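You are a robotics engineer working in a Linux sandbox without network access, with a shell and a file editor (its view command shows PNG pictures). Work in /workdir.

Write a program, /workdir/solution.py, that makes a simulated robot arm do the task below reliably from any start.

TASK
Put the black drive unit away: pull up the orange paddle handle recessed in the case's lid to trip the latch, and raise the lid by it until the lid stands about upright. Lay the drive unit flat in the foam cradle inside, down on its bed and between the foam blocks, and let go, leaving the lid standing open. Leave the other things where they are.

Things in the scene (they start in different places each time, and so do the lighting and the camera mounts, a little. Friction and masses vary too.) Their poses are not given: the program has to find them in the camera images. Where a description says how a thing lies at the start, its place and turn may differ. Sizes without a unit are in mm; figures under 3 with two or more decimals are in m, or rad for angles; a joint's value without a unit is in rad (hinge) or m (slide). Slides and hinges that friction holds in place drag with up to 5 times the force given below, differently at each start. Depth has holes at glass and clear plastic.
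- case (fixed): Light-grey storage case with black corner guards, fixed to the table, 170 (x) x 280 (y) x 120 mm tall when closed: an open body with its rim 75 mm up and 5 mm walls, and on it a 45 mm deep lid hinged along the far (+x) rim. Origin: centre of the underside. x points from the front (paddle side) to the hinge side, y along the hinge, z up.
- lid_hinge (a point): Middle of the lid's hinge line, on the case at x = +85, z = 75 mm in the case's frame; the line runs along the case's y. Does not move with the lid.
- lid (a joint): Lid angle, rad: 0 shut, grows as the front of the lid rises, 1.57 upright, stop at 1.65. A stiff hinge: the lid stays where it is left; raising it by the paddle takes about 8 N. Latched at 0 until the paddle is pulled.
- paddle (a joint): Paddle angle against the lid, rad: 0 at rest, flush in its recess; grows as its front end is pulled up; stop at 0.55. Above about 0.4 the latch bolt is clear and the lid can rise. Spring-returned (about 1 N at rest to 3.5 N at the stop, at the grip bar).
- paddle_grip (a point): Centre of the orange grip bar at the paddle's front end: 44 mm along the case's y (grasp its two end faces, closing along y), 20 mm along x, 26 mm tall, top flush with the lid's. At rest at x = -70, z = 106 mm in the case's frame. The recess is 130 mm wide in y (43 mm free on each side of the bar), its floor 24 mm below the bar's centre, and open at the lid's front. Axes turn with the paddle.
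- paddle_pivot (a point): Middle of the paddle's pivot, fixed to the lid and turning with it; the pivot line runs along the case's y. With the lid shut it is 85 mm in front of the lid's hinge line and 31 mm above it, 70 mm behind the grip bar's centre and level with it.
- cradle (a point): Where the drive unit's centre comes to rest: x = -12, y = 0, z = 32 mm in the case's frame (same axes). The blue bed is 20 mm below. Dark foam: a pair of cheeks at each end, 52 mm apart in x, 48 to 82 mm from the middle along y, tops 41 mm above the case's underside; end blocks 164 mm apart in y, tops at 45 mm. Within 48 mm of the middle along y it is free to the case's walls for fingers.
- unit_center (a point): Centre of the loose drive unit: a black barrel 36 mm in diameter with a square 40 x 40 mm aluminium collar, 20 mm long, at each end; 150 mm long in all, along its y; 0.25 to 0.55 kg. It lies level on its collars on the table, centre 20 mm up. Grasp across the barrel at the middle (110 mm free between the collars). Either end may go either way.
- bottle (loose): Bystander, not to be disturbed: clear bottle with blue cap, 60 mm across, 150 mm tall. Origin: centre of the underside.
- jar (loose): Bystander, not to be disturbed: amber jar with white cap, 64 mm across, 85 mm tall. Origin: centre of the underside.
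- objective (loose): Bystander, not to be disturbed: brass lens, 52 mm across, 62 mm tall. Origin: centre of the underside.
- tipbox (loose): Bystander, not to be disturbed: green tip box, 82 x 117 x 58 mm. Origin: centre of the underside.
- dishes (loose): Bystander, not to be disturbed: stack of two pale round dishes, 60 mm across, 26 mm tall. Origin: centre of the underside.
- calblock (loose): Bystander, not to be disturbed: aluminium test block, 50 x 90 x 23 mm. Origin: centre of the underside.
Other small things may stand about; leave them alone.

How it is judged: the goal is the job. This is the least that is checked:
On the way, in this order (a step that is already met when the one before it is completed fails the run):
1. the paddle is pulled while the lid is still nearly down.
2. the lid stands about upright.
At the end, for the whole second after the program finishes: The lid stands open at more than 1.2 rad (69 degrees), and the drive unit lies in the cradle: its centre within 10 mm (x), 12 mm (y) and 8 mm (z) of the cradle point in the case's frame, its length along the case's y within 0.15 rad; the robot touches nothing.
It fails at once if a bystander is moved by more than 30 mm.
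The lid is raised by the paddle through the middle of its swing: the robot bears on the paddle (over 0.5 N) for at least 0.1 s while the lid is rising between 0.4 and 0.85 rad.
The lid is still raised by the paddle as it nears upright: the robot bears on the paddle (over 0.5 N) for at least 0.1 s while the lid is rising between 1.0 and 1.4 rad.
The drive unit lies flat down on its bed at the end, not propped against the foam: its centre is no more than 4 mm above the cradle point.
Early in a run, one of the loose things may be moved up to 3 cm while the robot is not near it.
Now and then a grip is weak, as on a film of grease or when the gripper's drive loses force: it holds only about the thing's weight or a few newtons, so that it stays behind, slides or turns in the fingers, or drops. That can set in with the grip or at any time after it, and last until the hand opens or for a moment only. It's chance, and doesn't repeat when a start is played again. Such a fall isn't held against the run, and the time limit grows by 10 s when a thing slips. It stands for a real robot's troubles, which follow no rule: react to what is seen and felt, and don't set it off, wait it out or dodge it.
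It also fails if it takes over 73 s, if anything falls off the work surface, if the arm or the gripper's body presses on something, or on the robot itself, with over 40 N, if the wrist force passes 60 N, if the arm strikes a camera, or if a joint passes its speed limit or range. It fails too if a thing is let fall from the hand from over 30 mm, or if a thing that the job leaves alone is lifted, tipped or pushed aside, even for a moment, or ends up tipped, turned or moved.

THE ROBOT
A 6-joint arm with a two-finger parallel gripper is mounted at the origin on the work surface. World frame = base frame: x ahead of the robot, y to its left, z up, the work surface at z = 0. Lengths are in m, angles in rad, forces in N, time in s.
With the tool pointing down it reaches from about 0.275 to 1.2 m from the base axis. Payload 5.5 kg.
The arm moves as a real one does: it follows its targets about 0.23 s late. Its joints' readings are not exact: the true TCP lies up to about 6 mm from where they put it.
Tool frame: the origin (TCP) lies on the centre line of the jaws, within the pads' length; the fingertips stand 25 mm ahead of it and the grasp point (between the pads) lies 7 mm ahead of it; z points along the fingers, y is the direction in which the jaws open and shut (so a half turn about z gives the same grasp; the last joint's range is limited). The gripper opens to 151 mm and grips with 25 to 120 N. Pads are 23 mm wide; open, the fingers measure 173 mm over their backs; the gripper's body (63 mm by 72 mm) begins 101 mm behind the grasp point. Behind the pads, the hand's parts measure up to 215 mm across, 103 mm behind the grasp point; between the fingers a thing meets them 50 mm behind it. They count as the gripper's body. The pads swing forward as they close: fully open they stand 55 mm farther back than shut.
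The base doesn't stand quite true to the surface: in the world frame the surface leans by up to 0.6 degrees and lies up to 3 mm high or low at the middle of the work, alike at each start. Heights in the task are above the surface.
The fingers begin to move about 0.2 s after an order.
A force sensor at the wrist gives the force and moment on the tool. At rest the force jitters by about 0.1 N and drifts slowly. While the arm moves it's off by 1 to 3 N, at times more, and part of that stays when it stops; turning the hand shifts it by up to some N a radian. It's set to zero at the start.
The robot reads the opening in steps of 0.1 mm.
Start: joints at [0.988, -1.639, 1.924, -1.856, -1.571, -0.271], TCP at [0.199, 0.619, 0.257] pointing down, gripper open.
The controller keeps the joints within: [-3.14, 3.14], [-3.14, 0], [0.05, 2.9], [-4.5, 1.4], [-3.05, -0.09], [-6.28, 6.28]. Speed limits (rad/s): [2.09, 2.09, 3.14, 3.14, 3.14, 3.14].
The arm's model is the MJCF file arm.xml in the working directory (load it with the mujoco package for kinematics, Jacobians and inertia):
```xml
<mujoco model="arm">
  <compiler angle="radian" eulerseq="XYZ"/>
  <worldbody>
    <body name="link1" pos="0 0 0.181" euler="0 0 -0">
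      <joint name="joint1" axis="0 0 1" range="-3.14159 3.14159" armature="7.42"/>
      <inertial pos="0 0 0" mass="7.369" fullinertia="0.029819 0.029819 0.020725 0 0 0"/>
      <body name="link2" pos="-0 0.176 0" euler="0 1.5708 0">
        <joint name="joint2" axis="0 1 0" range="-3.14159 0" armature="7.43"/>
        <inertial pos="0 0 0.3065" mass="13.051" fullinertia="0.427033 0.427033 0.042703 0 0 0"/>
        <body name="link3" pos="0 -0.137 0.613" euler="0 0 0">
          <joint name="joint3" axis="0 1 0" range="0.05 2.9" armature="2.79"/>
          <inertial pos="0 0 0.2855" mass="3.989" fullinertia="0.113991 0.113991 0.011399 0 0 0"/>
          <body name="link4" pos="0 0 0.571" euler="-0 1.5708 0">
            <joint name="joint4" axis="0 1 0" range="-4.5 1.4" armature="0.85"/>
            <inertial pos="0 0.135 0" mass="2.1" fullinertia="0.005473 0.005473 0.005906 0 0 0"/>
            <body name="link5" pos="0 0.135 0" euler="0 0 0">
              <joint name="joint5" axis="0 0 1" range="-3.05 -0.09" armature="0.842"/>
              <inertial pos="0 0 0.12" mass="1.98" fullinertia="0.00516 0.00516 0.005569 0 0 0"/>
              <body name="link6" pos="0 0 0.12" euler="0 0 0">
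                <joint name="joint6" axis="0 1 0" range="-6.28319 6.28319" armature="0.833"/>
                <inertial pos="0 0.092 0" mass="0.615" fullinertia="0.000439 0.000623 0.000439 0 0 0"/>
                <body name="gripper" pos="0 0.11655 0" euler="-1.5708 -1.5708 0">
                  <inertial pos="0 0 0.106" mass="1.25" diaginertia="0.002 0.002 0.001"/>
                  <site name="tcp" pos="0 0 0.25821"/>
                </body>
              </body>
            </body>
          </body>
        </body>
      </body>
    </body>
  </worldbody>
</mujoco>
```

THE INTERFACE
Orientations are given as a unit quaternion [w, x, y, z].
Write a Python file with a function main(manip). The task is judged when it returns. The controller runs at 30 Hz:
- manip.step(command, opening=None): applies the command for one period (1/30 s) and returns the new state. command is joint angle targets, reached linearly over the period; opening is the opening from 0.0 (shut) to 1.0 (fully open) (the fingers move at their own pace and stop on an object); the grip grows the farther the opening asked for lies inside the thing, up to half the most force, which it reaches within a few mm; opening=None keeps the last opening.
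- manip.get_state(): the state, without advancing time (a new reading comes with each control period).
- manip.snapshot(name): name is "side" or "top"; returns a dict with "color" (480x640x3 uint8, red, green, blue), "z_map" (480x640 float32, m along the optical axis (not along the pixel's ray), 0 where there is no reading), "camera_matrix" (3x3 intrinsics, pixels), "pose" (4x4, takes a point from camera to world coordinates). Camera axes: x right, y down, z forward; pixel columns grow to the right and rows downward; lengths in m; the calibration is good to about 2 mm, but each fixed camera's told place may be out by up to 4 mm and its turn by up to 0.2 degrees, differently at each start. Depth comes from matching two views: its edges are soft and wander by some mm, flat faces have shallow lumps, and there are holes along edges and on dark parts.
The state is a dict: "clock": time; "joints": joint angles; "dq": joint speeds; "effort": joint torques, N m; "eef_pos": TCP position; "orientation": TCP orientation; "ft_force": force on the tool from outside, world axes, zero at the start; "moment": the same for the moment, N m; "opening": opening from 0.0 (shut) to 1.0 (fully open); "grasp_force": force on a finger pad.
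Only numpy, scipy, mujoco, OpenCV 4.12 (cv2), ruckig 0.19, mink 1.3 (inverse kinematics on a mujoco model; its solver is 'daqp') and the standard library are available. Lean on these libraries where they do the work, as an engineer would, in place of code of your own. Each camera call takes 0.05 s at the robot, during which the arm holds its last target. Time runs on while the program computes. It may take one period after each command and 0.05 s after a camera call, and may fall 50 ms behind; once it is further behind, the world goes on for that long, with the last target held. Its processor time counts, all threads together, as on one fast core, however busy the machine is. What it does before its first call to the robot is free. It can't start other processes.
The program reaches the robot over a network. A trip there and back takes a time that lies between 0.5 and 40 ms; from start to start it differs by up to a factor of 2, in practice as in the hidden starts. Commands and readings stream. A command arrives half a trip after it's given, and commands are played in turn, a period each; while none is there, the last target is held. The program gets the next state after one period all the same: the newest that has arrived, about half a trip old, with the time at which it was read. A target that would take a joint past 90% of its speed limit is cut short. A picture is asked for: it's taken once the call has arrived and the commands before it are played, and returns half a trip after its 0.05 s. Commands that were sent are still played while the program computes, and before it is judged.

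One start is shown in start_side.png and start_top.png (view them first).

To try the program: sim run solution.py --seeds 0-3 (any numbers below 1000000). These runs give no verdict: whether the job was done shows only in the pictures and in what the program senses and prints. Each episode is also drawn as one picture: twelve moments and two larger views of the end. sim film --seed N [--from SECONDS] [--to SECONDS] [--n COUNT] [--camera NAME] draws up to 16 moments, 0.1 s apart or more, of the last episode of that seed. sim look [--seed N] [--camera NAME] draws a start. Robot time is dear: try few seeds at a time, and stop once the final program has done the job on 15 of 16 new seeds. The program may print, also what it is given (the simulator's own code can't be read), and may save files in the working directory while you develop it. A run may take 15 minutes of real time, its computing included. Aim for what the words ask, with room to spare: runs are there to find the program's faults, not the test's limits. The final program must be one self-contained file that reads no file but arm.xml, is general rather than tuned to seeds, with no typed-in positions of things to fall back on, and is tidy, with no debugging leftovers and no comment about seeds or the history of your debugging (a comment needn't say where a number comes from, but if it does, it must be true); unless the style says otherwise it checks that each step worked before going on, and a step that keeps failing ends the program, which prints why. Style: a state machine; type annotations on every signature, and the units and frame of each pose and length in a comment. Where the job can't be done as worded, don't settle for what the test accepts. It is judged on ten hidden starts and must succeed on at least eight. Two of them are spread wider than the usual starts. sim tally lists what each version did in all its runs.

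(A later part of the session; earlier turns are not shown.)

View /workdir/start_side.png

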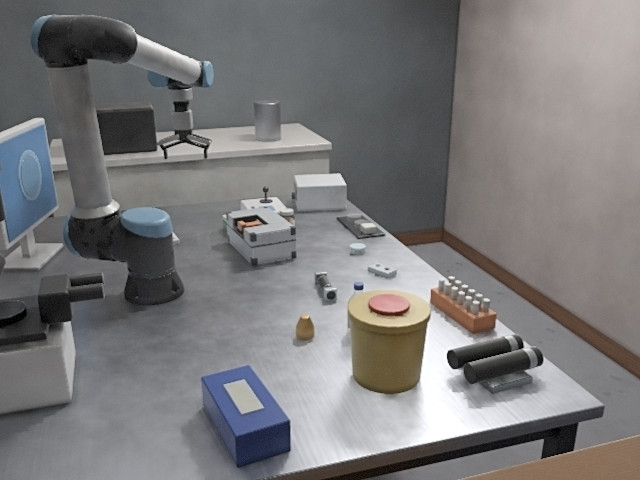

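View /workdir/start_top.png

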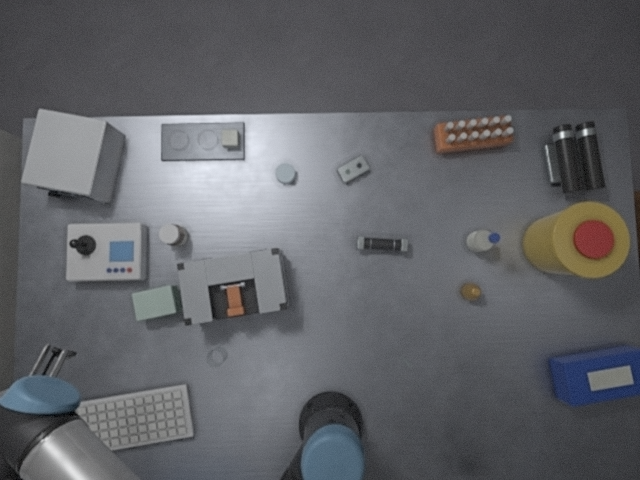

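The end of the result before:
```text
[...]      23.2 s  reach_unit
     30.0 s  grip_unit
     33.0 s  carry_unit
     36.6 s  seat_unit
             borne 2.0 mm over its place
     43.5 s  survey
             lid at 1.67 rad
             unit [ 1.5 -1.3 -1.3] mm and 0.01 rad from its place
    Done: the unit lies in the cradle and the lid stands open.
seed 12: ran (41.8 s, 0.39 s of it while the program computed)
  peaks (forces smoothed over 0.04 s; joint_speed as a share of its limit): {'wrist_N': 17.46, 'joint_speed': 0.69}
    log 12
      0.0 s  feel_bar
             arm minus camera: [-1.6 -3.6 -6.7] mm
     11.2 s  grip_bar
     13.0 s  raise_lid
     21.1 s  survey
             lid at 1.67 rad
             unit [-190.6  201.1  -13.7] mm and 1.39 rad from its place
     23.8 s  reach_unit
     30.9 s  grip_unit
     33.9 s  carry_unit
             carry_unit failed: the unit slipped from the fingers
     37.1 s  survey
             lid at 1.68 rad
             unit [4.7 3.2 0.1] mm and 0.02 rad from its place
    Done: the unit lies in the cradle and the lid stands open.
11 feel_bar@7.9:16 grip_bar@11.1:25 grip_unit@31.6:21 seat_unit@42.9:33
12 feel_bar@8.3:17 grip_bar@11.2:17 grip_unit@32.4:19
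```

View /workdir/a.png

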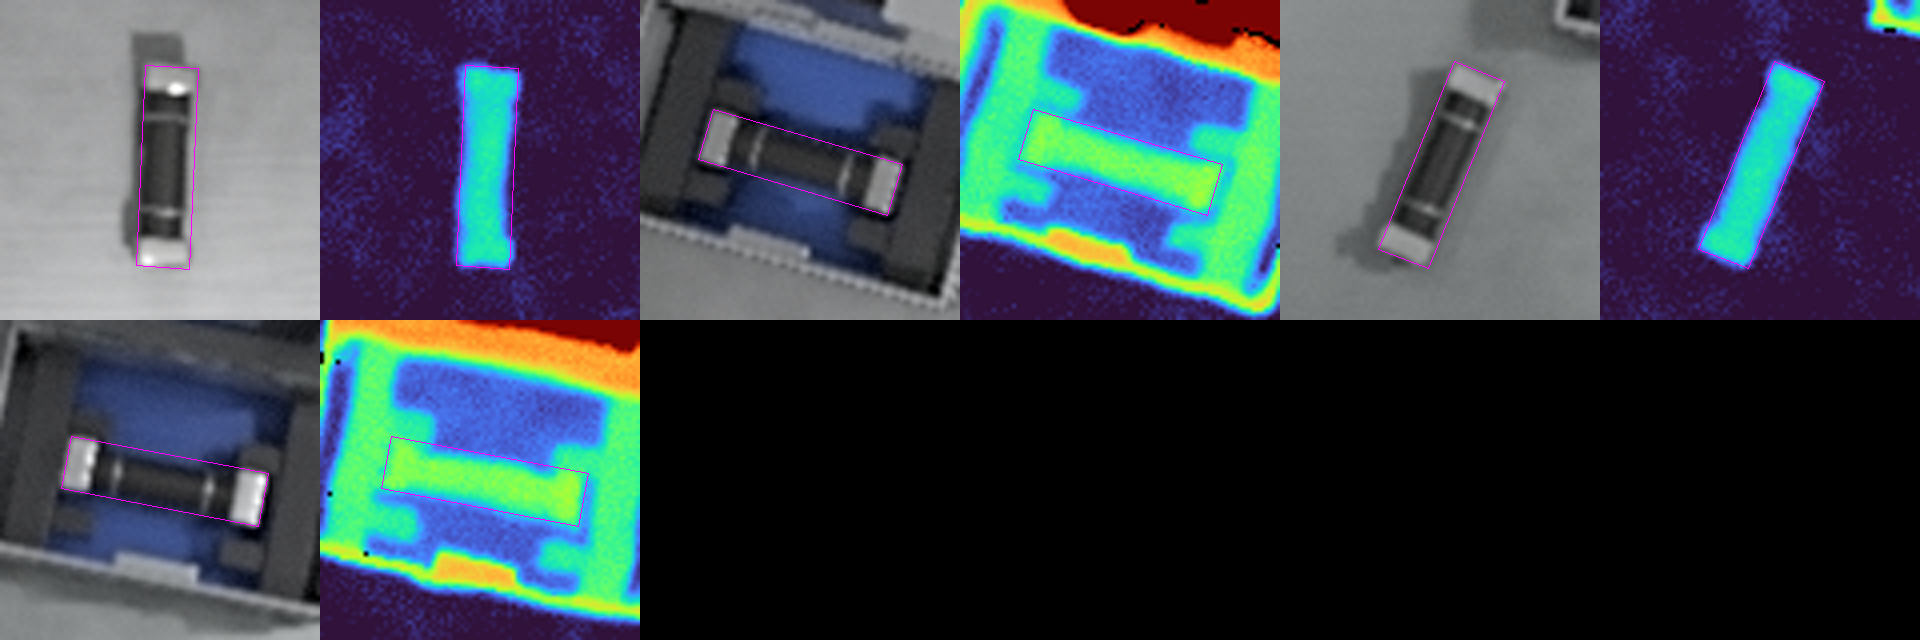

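```bash
cd /workdir; rm over.py mode.json; sim run solution.py --seeds 100-107 > f1.txt; grep -E "^seed .*(ran|stop)|peaks|failed|Giving|Done|arm minus|lid at|borne|unit \[|rror" f1.txt | cut -c1-130; sim tally | tail -2
```

```text
seed 100: ran (46.97 s, 0.36 s of it while the program computed)
  peaks (forces smoothed over 0.04 s; joint_speed as a share of its limit): {'wrist_N': 21.61, 'joint_speed': 0.69}
             arm minus camera: [ 0.8  3.5 -3.7] mm
             lid at 1.66 rad
             unit [  72.3 -224.9  -12.7] mm and 1.23 rad from its place
             borne 0.3 mm over its place
             lid at 1.64 rad
             unit [ 0.2 -2.  -0.2] mm and 0.03 rad from its place
    Done: the unit lies in the cradle and the lid stands open.
seed 101: ran (48.64 s, 0.37 s of it while the program computed)
  peaks (forces smoothed over 0.04 s; joint_speed as a share of its limit): {'wrist_N': 19.6, 'joint_speed': 0.69}
             arm minus camera: [-2.9 -1.2 -8.8] mm
             lid at 1.68 rad
             unit [ 90.8 281.4 -13.1] mm and 0.45 rad from its place
             borne -0.8 mm over its place
             lid at 1.67 rad
             unit [ 1.6  0.4 -0.8] mm and 0.03 rad from its place
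    Done: the unit lies in the cradle and the lid stands open.
seed 102: ran (47.45 s, 0.34 s of it while the program computed)
  peaks (forces smoothed over 0.04 s; joint_speed as a share of its limit): {'wrist_N': 21.28, 'joint_speed': 0.7}
             arm minus camera: [-3.1 -5.  -6.7] mm
             lid at 1.65 rad
             unit [ 107.3 -501.4  -12.9] mm and 0.49 rad from its place
             borne -1.6 mm over its place
             lid at 1.65 rad
             unit [-1.   4.1 -1.1] mm and 0.04 rad from its place
    Done: the unit lies in the cradle and the lid stands open.
seed 103: ran (48.06 s, 0.37 s of it while the program computed)
  peaks (forces smoothed over 0.04 s; joint_speed as a share of its limit): {'wrist_N': 18.79, 'joint_speed': 0.7}
             arm minus camera: [-2.1 -5.9  2.1] mm
             lid at 1.64 rad
             unit [171.4 490.6 -13. ] mm and 1.30 rad from its place
             borne 1.7 mm over its place
             lid at 1.64 rad
             unit [-0.1 -0.3 -1. ] mm and 0.01 rad from its place
    Done: the unit lies in the cradle and the lid stands open.
seed 104: ran (45.98 s, 0.32 s of it while the program computed)
  peaks (forces smoothed over 0.04 s; joint_speed as a share of its limit): {'wrist_N': 19.98, 'joint_speed': 0.69}
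             arm minus camera: [ 2.6 -3.1 -0.5] mm
             lid at 1.64 rad
             unit [  30.9 -349.   -12.9] mm and 0.67 rad from its place
             borne -0.1 mm over its place
             lid at 1.64 rad
             unit [ 0.5  0.4 -1.7] mm and 0.01 rad from its place
    Done: the unit lies in the cradle and the lid stands open.
seed 105: ran (46.08 s, 0.35 s of it while the program computed)
  peaks (forces smoothed over 0.04 s; joint_speed as a share of its limit): {'wrist_N': 17.29, 'joint_speed': 0.7}
             arm minus camera: [-6.1 -7.9 -3.6] mm
             lid at 1.66 rad
             unit [   7.7 -434.   -12.9] mm and 0.52 rad from its place
             borne -1.8 mm over its place
             lid at 1.65 rad
             unit [ 0.4  3.7 -1.8] mm and 0.01 rad from its place
    Done: the unit lies in the cradle and the lid stands open.
seed 106: ran (48.27 s, 0.35 s of it while the program computed)
  peaks (forces smoothed over 0.04 s; joint_speed as a share of its limit): {'wrist_N': 20.28, 'joint_speed': 0.7}
             arm minus camera: [-1.6  2.2 -3.4] mm
             lid at 1.65 rad
             unit [ 77.9 329.8 -13.1] mm and 0.71 rad from its place
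             borne 0.2 mm over its place
             lid at 1.66 rad
             unit [-1.1  0.4 -0.9] mm and 0.03 rad from its place
    Done: the unit lies in the cradle and the lid stands open.
seed 107: ran (46.23 s, 0.35 s of it while the program computed)
  peaks (forces smoothed over 0.04 s; joint_speed as a share of its limit): {'wrist_N': 17.78, 'joint_speed': 0.69}
             arm minus camera: [-2.9  2.9  0.3] mm
             lid at 1.66 rad
             unit [ -23.6 -427.3  -12.9] mm and 1.00 rad from its place
             borne 1.8 mm over its place
             lid at 1.64 rad
             unit [ 0.4  0.4 -0.1] mm and 0.01 rad from its place
    Done: the unit lies in the cradle and the lid stands open.
version 4, dev.py: 13 runs, on seeds 0-12; peak wrist force 51 N, highest fall 99 mm, largest shift of a thing to be left alone 3 mm
version 5, solution.py as it stands: 8 runs, on seeds 100-107; peak wrist force 22 N, highest fall 0 mm, largest shift of a thing to be left alone 2 mm
```

```bash
cd /workdir; sim tally --help; grep -v -E "^ +[0-9]+\.[0-9] s|lid at|unit \[|borne|minus|Done" f1.txt | head -40; cat > t6.py <<'E'
import pickle,sys,cv2,numpy as np,solution as S
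T=[]
for n in sys.argv[1:]:
    d=pickle.load(open(f'data/r{n}.pkl','rb'));a=S.View(d['S'][:3]).color;b=S.View(d['S'][-3:]).color
    T.append(np.uint8(np.clip(128+3*(b-a),0,255))[100:420,:,::-1])
while len(T)%3:T.append(T[0]*0)
cv2.imwrite('a.png',np.vstack([np.hstack(T[i:i+3]) for i in range(0,len(T),3)]))
E
python t6.py 8 9 10 11 12 7; python - <<'E'
import cv2,glob,numpy as np
T=[cv2.imread(glob.glob(f'/workdir/pics/film_*_{s}.png')[0])[675+80:675+400,:600] for s in range(100,108)]
T.append(T[0]*0);cv2.imwrite('/workdir/b.png',np.vstack([np.hstack(T[i:i+3]) for i in (0,3,6)]))
E
```

View /workdir/a.png

View /workdir/b.png

```text
usage: sim tally [-h] [program]

positional arguments:
  program

options:
  -h, --help  show this help message and exit
seed 100: ran (46.97 s, 0.36 s of it while the program computed)
  peaks (forces smoothed over 0.04 s; joint_speed as a share of its limit): {'wrist_N': 21.61, 'joint_speed': 0.69}
  printed:
seed 101: ran (48.64 s, 0.37 s of it while the program computed)
  peaks (forces smoothed over 0.04 s; joint_speed as a share of its limit): {'wrist_N': 19.6, 'joint_speed': 0.69}
  printed:
seed 102: ran (47.45 s, 0.34 s of it while the program computed)
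  peaks (forces smoothed over 0.04 s; joint_speed as a share of its limit): {'wrist_N': 21.28, 'joint_speed': 0.7}
  printed:
seed 103: ran (48.06 s, 0.37 s of it while the program computed)
  peaks (forces smoothed over 0.04 s; joint_speed as a share of its limit): {'wrist_N': 18.79, 'joint_speed': 0.7}
  printed:
seed 104: ran (45.98 s, 0.32 s of it while the program computed)
  peaks (forces smoothed over 0.04 s; joint_speed as a share of its limit): {'wrist_N': 19.98, 'joint_speed': 0.69}
  printed:
seed 105: ran (46.08 s, 0.35 s of it while the program computed)
  peaks (forces smoothed over 0.04 s; joint_speed as a share of its limit): {'wrist_N': 17.29, 'joint_speed': 0.7}
  printed:
seed 106: ran (48.27 s, 0.35 s of it while the program computed)
  peaks (forces smoothed over 0.04 s; joint_speed as a share of its limit): {'wrist_N': 20.28, 'joint_speed': 0.7}
  printed:
seed 107: ran (46.23 s, 0.35 s of it while the program computed)
  peaks (forces smoothed over 0.04 s; joint_speed as a share of its limit): {'wrist_N': 17.78, 'joint_speed': 0.69}
  printed:
seed 100 drawn, picture: /workdir/pics/film_35_100.png
seed 101 drawn, picture: /workdir/pics/film_35_101.png
seed 102 drawn, picture: /workdir/pics/film_35_102.png
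seed 103 drawn, picture: /workdir/pics/film_35_103.png
seed 104 drawn, picture: /workdir/pics/film_35_104.png
seed 105 drawn, picture: /workdir/pics/film_35_105.png
seed 106 drawn, picture: /workdir/pics/film_35_106.png
seed 107 drawn, picture: /workdir/pics/film_35_107.png
8 run
```

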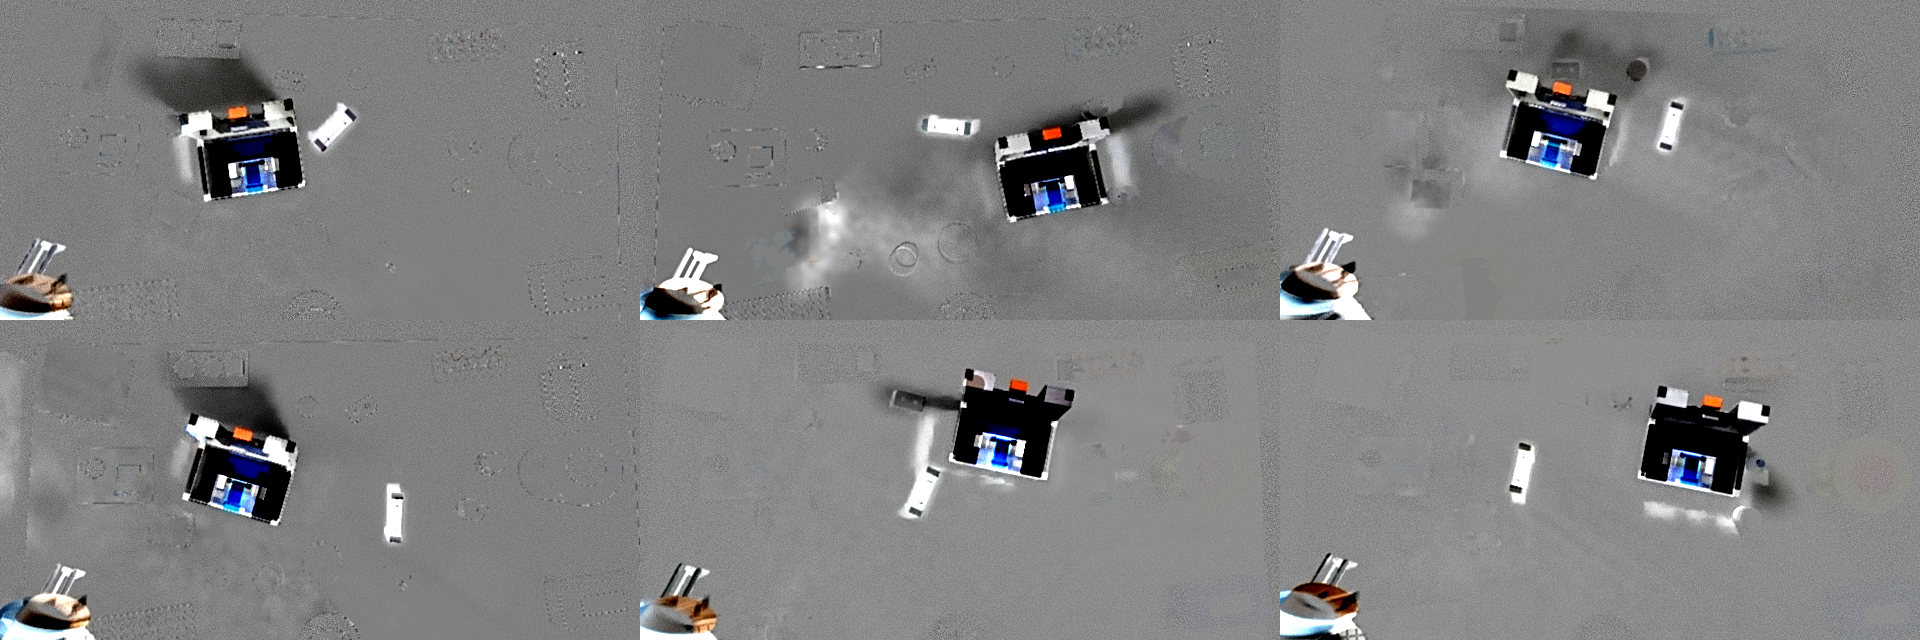

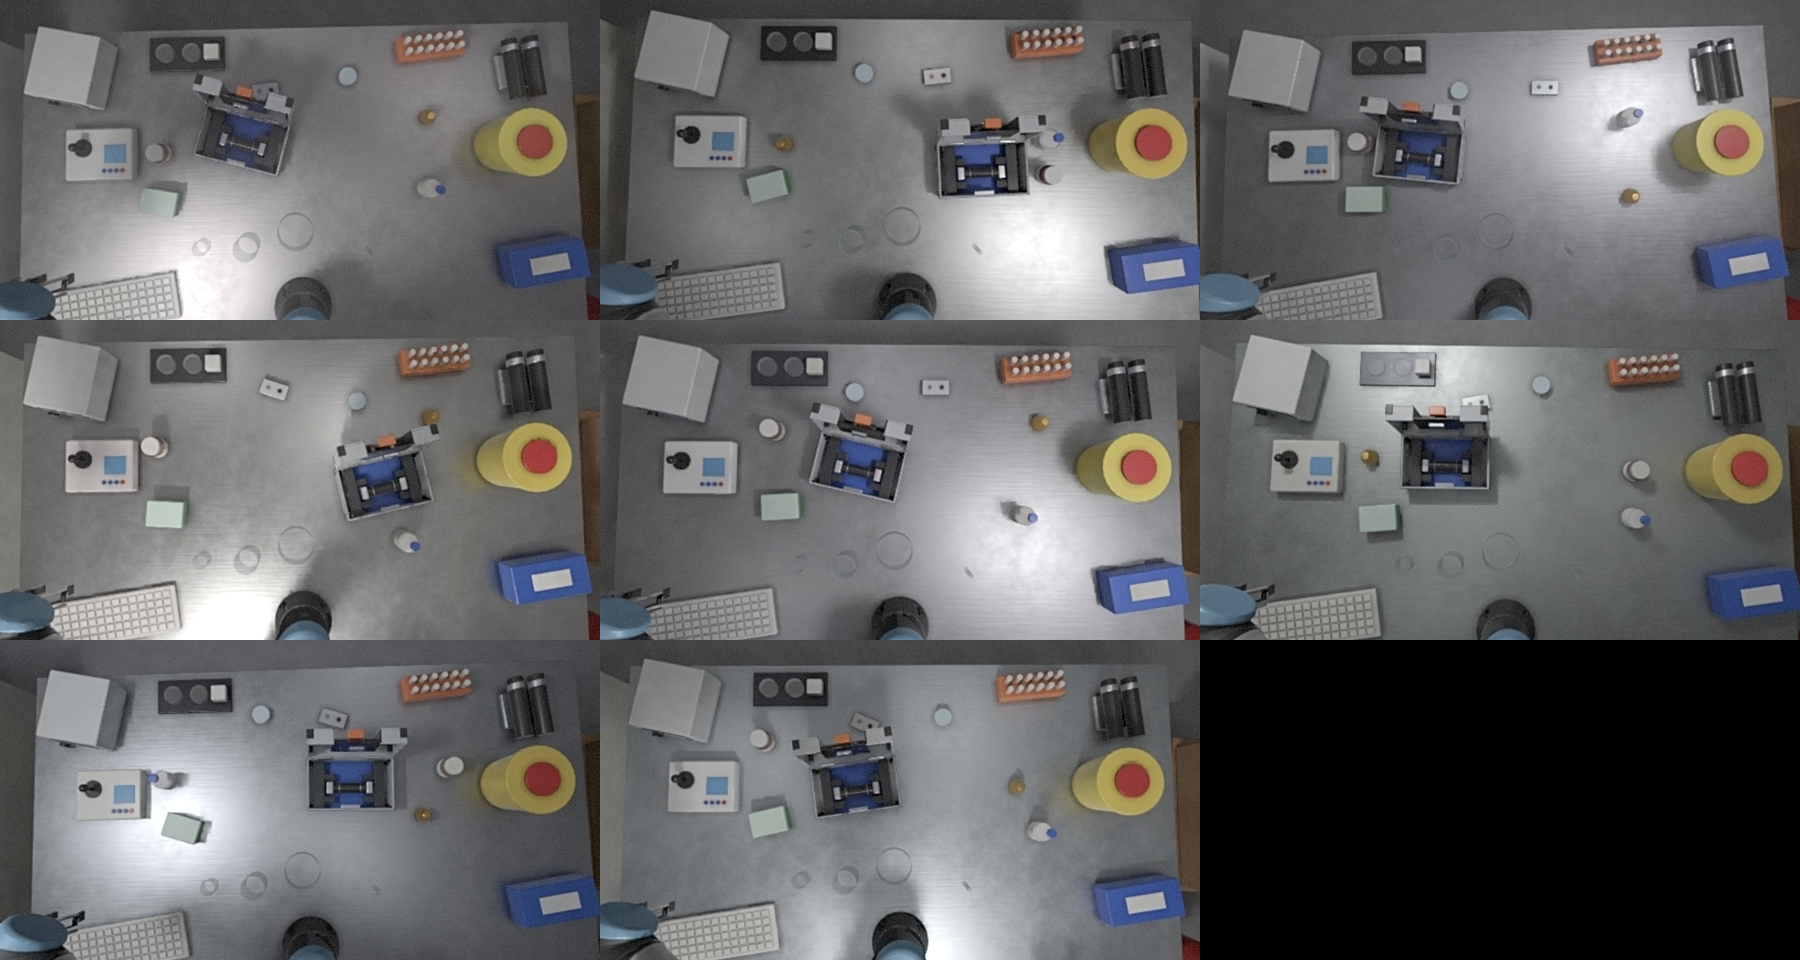

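```bash
cd /workdir; cat > t7.py <<'E'
import pickle,sys,cv2,numpy as np,solution as S
T=[]
for n in range(13):
    d=pickle.load(open(f'data/r{n}.pkl','rb'));q=np.array([l[3]['joints'] for l in d['L']]);out=[]
    for k in range(0,len(d['S']),3):
        v=S.View(d['S'][k:k+3]);K=v.intrinsics;r,c=np.nonzero(np.isnan(v.height))
        ray=np.c_[c,r,np.ones(len(r))]@np.linalg.inv(K).T@v.camera.axes.T;p=v.camera.origin+ray*((.05-v.camera.origin[2])/ray[:,2:])
        out.append([p[np.linalg.norm(p[:,:2]-c0,axis=1)<R][:,:2].mean(0)*1000 for c0,R in (((.24,.19),.06),((.24,.335),.055),((.28,.03),.08))])
    print(n,'q1min',q[:,0].min().round(2),'q2min',q[:,1].min().round(2),np.round(out[0],0).ravel(),np.round(np.array(out[-1])-out[0],1).ravel())
d=pickle.load(open('data/r9.pkl','rb'))
cv2.imwrite('a.png',np.vstack([cv2.resize(np.uint8(S.View(d['S'][k:k+3]).color)[260:400,150:510,::-1],None,fx=3,fy=3,interpolation=cv2.INTER_CUBIC) for k in (0,3,len(d['S'])-3)]))
E
python t7.py 2>&1 | grep q1; sim film --seed 101 --from 2 --to 12 --n 4 --camera side
```

View /workdir/a.png

```text
0 q1min -0.62 q2min -2.11 [219. 182. 215. 330. 250.  25.] [0. 0. 0. 0. 0. 0.]
1 q1min -0.49 q2min -2.08 [218. 181. 211. 328. 254.  27.] [0. 0. 0. 0. 0. 0.]
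2 q1min -0.73 q2min -2.11 [219. 179. 212. 325. 254.  24.] [0. 0. 0. 0. 0. 0.]
3 q1min -0.7 q2min -2.08 [217. 184. 211. 333. 252.  28.] [0. 0. 0. 0. 0. 0.]
4 q1min -0.5 q2min -2.0 [219. 181. 215. 329. 251.  23.] [ 0.   0.  -0.1 -0.1  0.   0. ]
5 q1min -0.9 q2min -2.23 [218. 181. 212. 328. 252.  24.] [0. 0. 0. 0. 0. 0.]
6 q1min -0.46 q2min -2.04 [219. 178. 212. 324. 256.  25.] [0. 0. 0. 0. 0. 0.]
7 q1min -0.8 q2min -2.17 [218. 179. 211. 325. 254.  25.] [0. 0. 0. 0. 0. 0.]
8 q1min -0.45 q2min -2.04 [219. 179.  nan  nan 254.  23.] [ 0.  0. nan nan  0.  0.]
9 q1min -1.12 q2min -2.35 [219. 182. 215. 330. 249.  23.] [ 1.2 -0.3  0.   0.   0.7  2.3]
10 q1min -0.67 q2min -2.06 [219. 180. 213. 328. 253.  25.] [0. 0. 0. 0. 0. 0.]
11 q1min -0.88 q2min -2.07 [218. 179. 210. 327. 258.  30.] [-0.4  0.5  0.   0.   0.   0. ]
12 q1min -0.54 q2min -2.01 [219. 181. 212. 329. 251.  26.] [0. 0. 0. 0. 0. 0.]
picture: /workdir/pics/part_0_101.png
```

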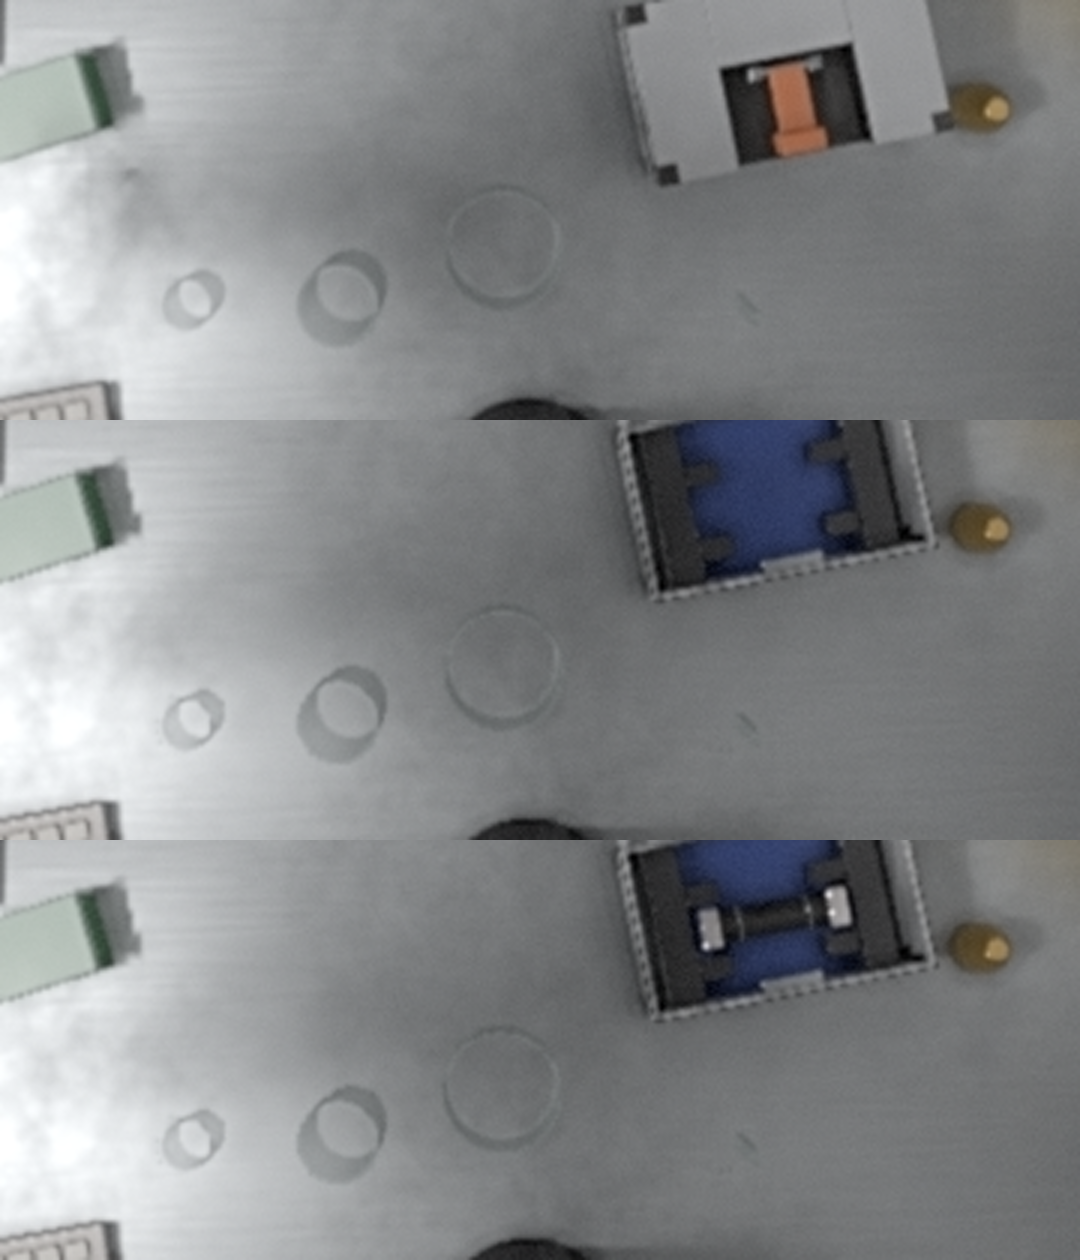

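View /workdir/pics/part_0_101.png

```bash
cd /workdir; cat > t8.py <<'E'
import pickle,cv2,numpy as np,solution as S
for n in (5,7,9,11):
    d=pickle.load(open(f'data/r{n}.pkl','rb'));q=np.array([l[3]['joints'] for l in d['L']]);m=q[:,0]<-.78
    print(n,q[m,0].min(),q[m,1].min(),q[m,1].max(),{l[0] for l,k in zip(d['L'],m) if k})
    for k in range(0,len(d['S']),3):
        v=S.View(d['S'][k:k+3]);K=v.intrinsics;r,c=np.nonzero(np.isnan(v.height))
        ray=np.c_[c,r,np.ones(len(r))]@np.linalg.inv(K).T@v.camera.axes.T;p=v.camera.origin+ray*((.05-v.camera.origin[2])/ray[:,2:])
        p=p[np.linalg.norm(p[:,:2]-(.22,.18),axis=1)<.07];print('   ',len(p),(p[:,:2].mean(0)*1000).round(1))
T=[]
for n in (0,9,5):
    d=pickle.load(open(f'data/s{n}.pkl','rb'));s=d['side'][0];c=S.Frame(s['pose'][:3,3],s['pose'][:3,:3])
    im=s['color'][:,:,::-1].copy();im[s['z_map']==0]//=2
    im=cv2.resize(im[190:330,100:260],None,fx=4,fy=4,interpolation=cv2.INTER_CUBIC)
    for h in (0,.1,.12):
        a=np.linspace(0,6.3,30);p=c.to_local(np.c_[.219+.04*np.cos(a),.181+.04*np.sin(a),a*0+h])@s['camera_matrix'].T
        cv2.polylines(im,[np.int32((p[:,:2]/p[:,2:]-[100,190]+.5)*4)],True,(0,0,255))
    T.append(im)
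cv2.imwrite('a.png',np.hstack(T))
E
python t8.py
```

View /workdir/a.png

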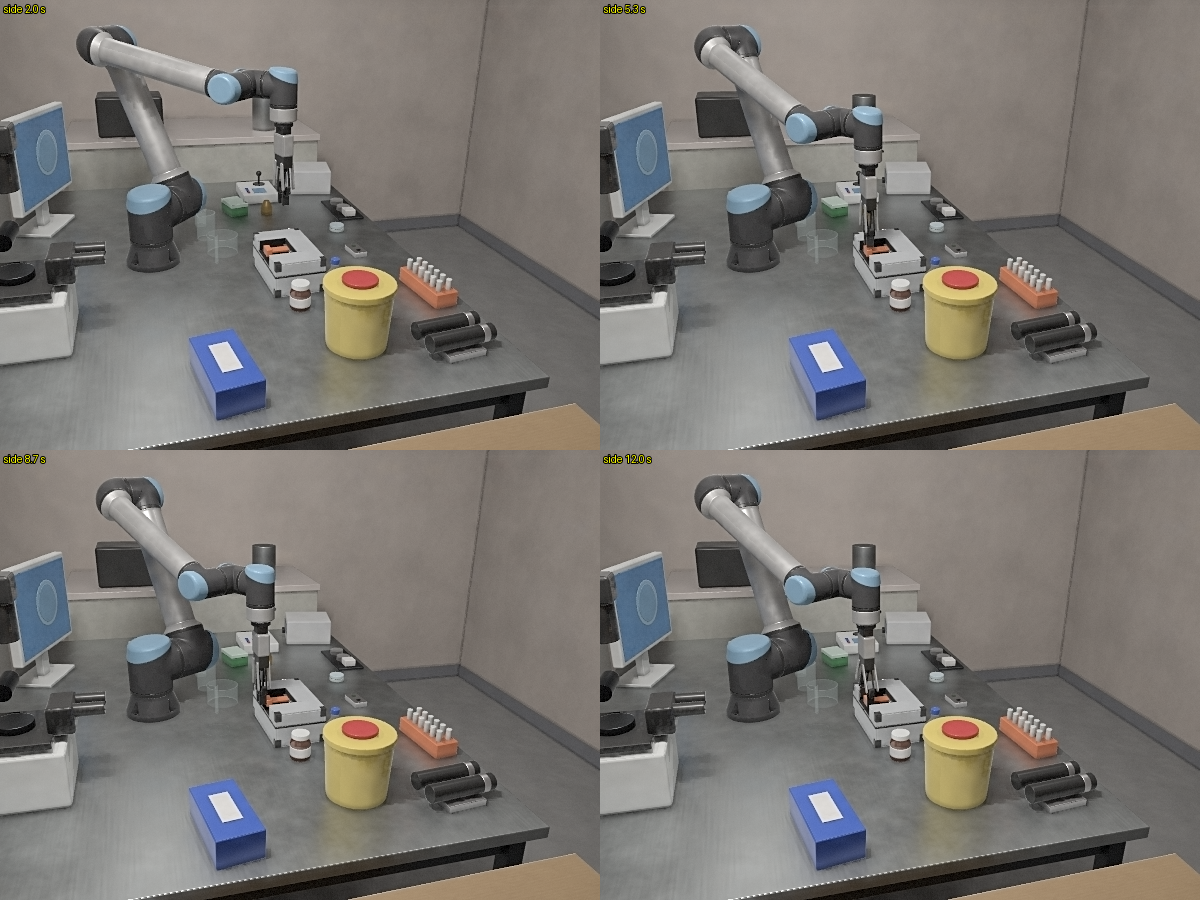

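```text
5 -0.904529761883747 -2.030936575470555 -1.7770230115930856 {'raise_lid', 'feel_bar', 'grip_bar'}
    524 [204.2 180.5]
    524 [204.2 180.5]
    524 [204.2 180.5]
    524 [204.2 180.5]
7 -0.7996148343924313 -1.8222316642802374 -1.7736739523451497 {'feel_bar'}
    547 [203.5 177. ]
    547 [203.5 177. ]
    547 [203.5 177. ]
    547 [203.5 177. ]
    547 [203.5 177. ]
9 -1.121606943288756 -2.265193789384737 -1.7341543435211433 {'release_unit', 'feel_bar', 'carry_unit', 'survey', 'raise_lid', 'seat_unit', 'grip_bar'}
    517 [210.1 182.1]
    520 [213.9 181.6]
    520 [213.9 181.6]
    520 [213.9 181.6]
11 -0.8828498735628267 -2.06234303046157 -1.852087240663224 {'carry_unit'}
    515 [199.6 178.3]
    515 [199.6 178.3]
    519 [199.4 179.3]
```

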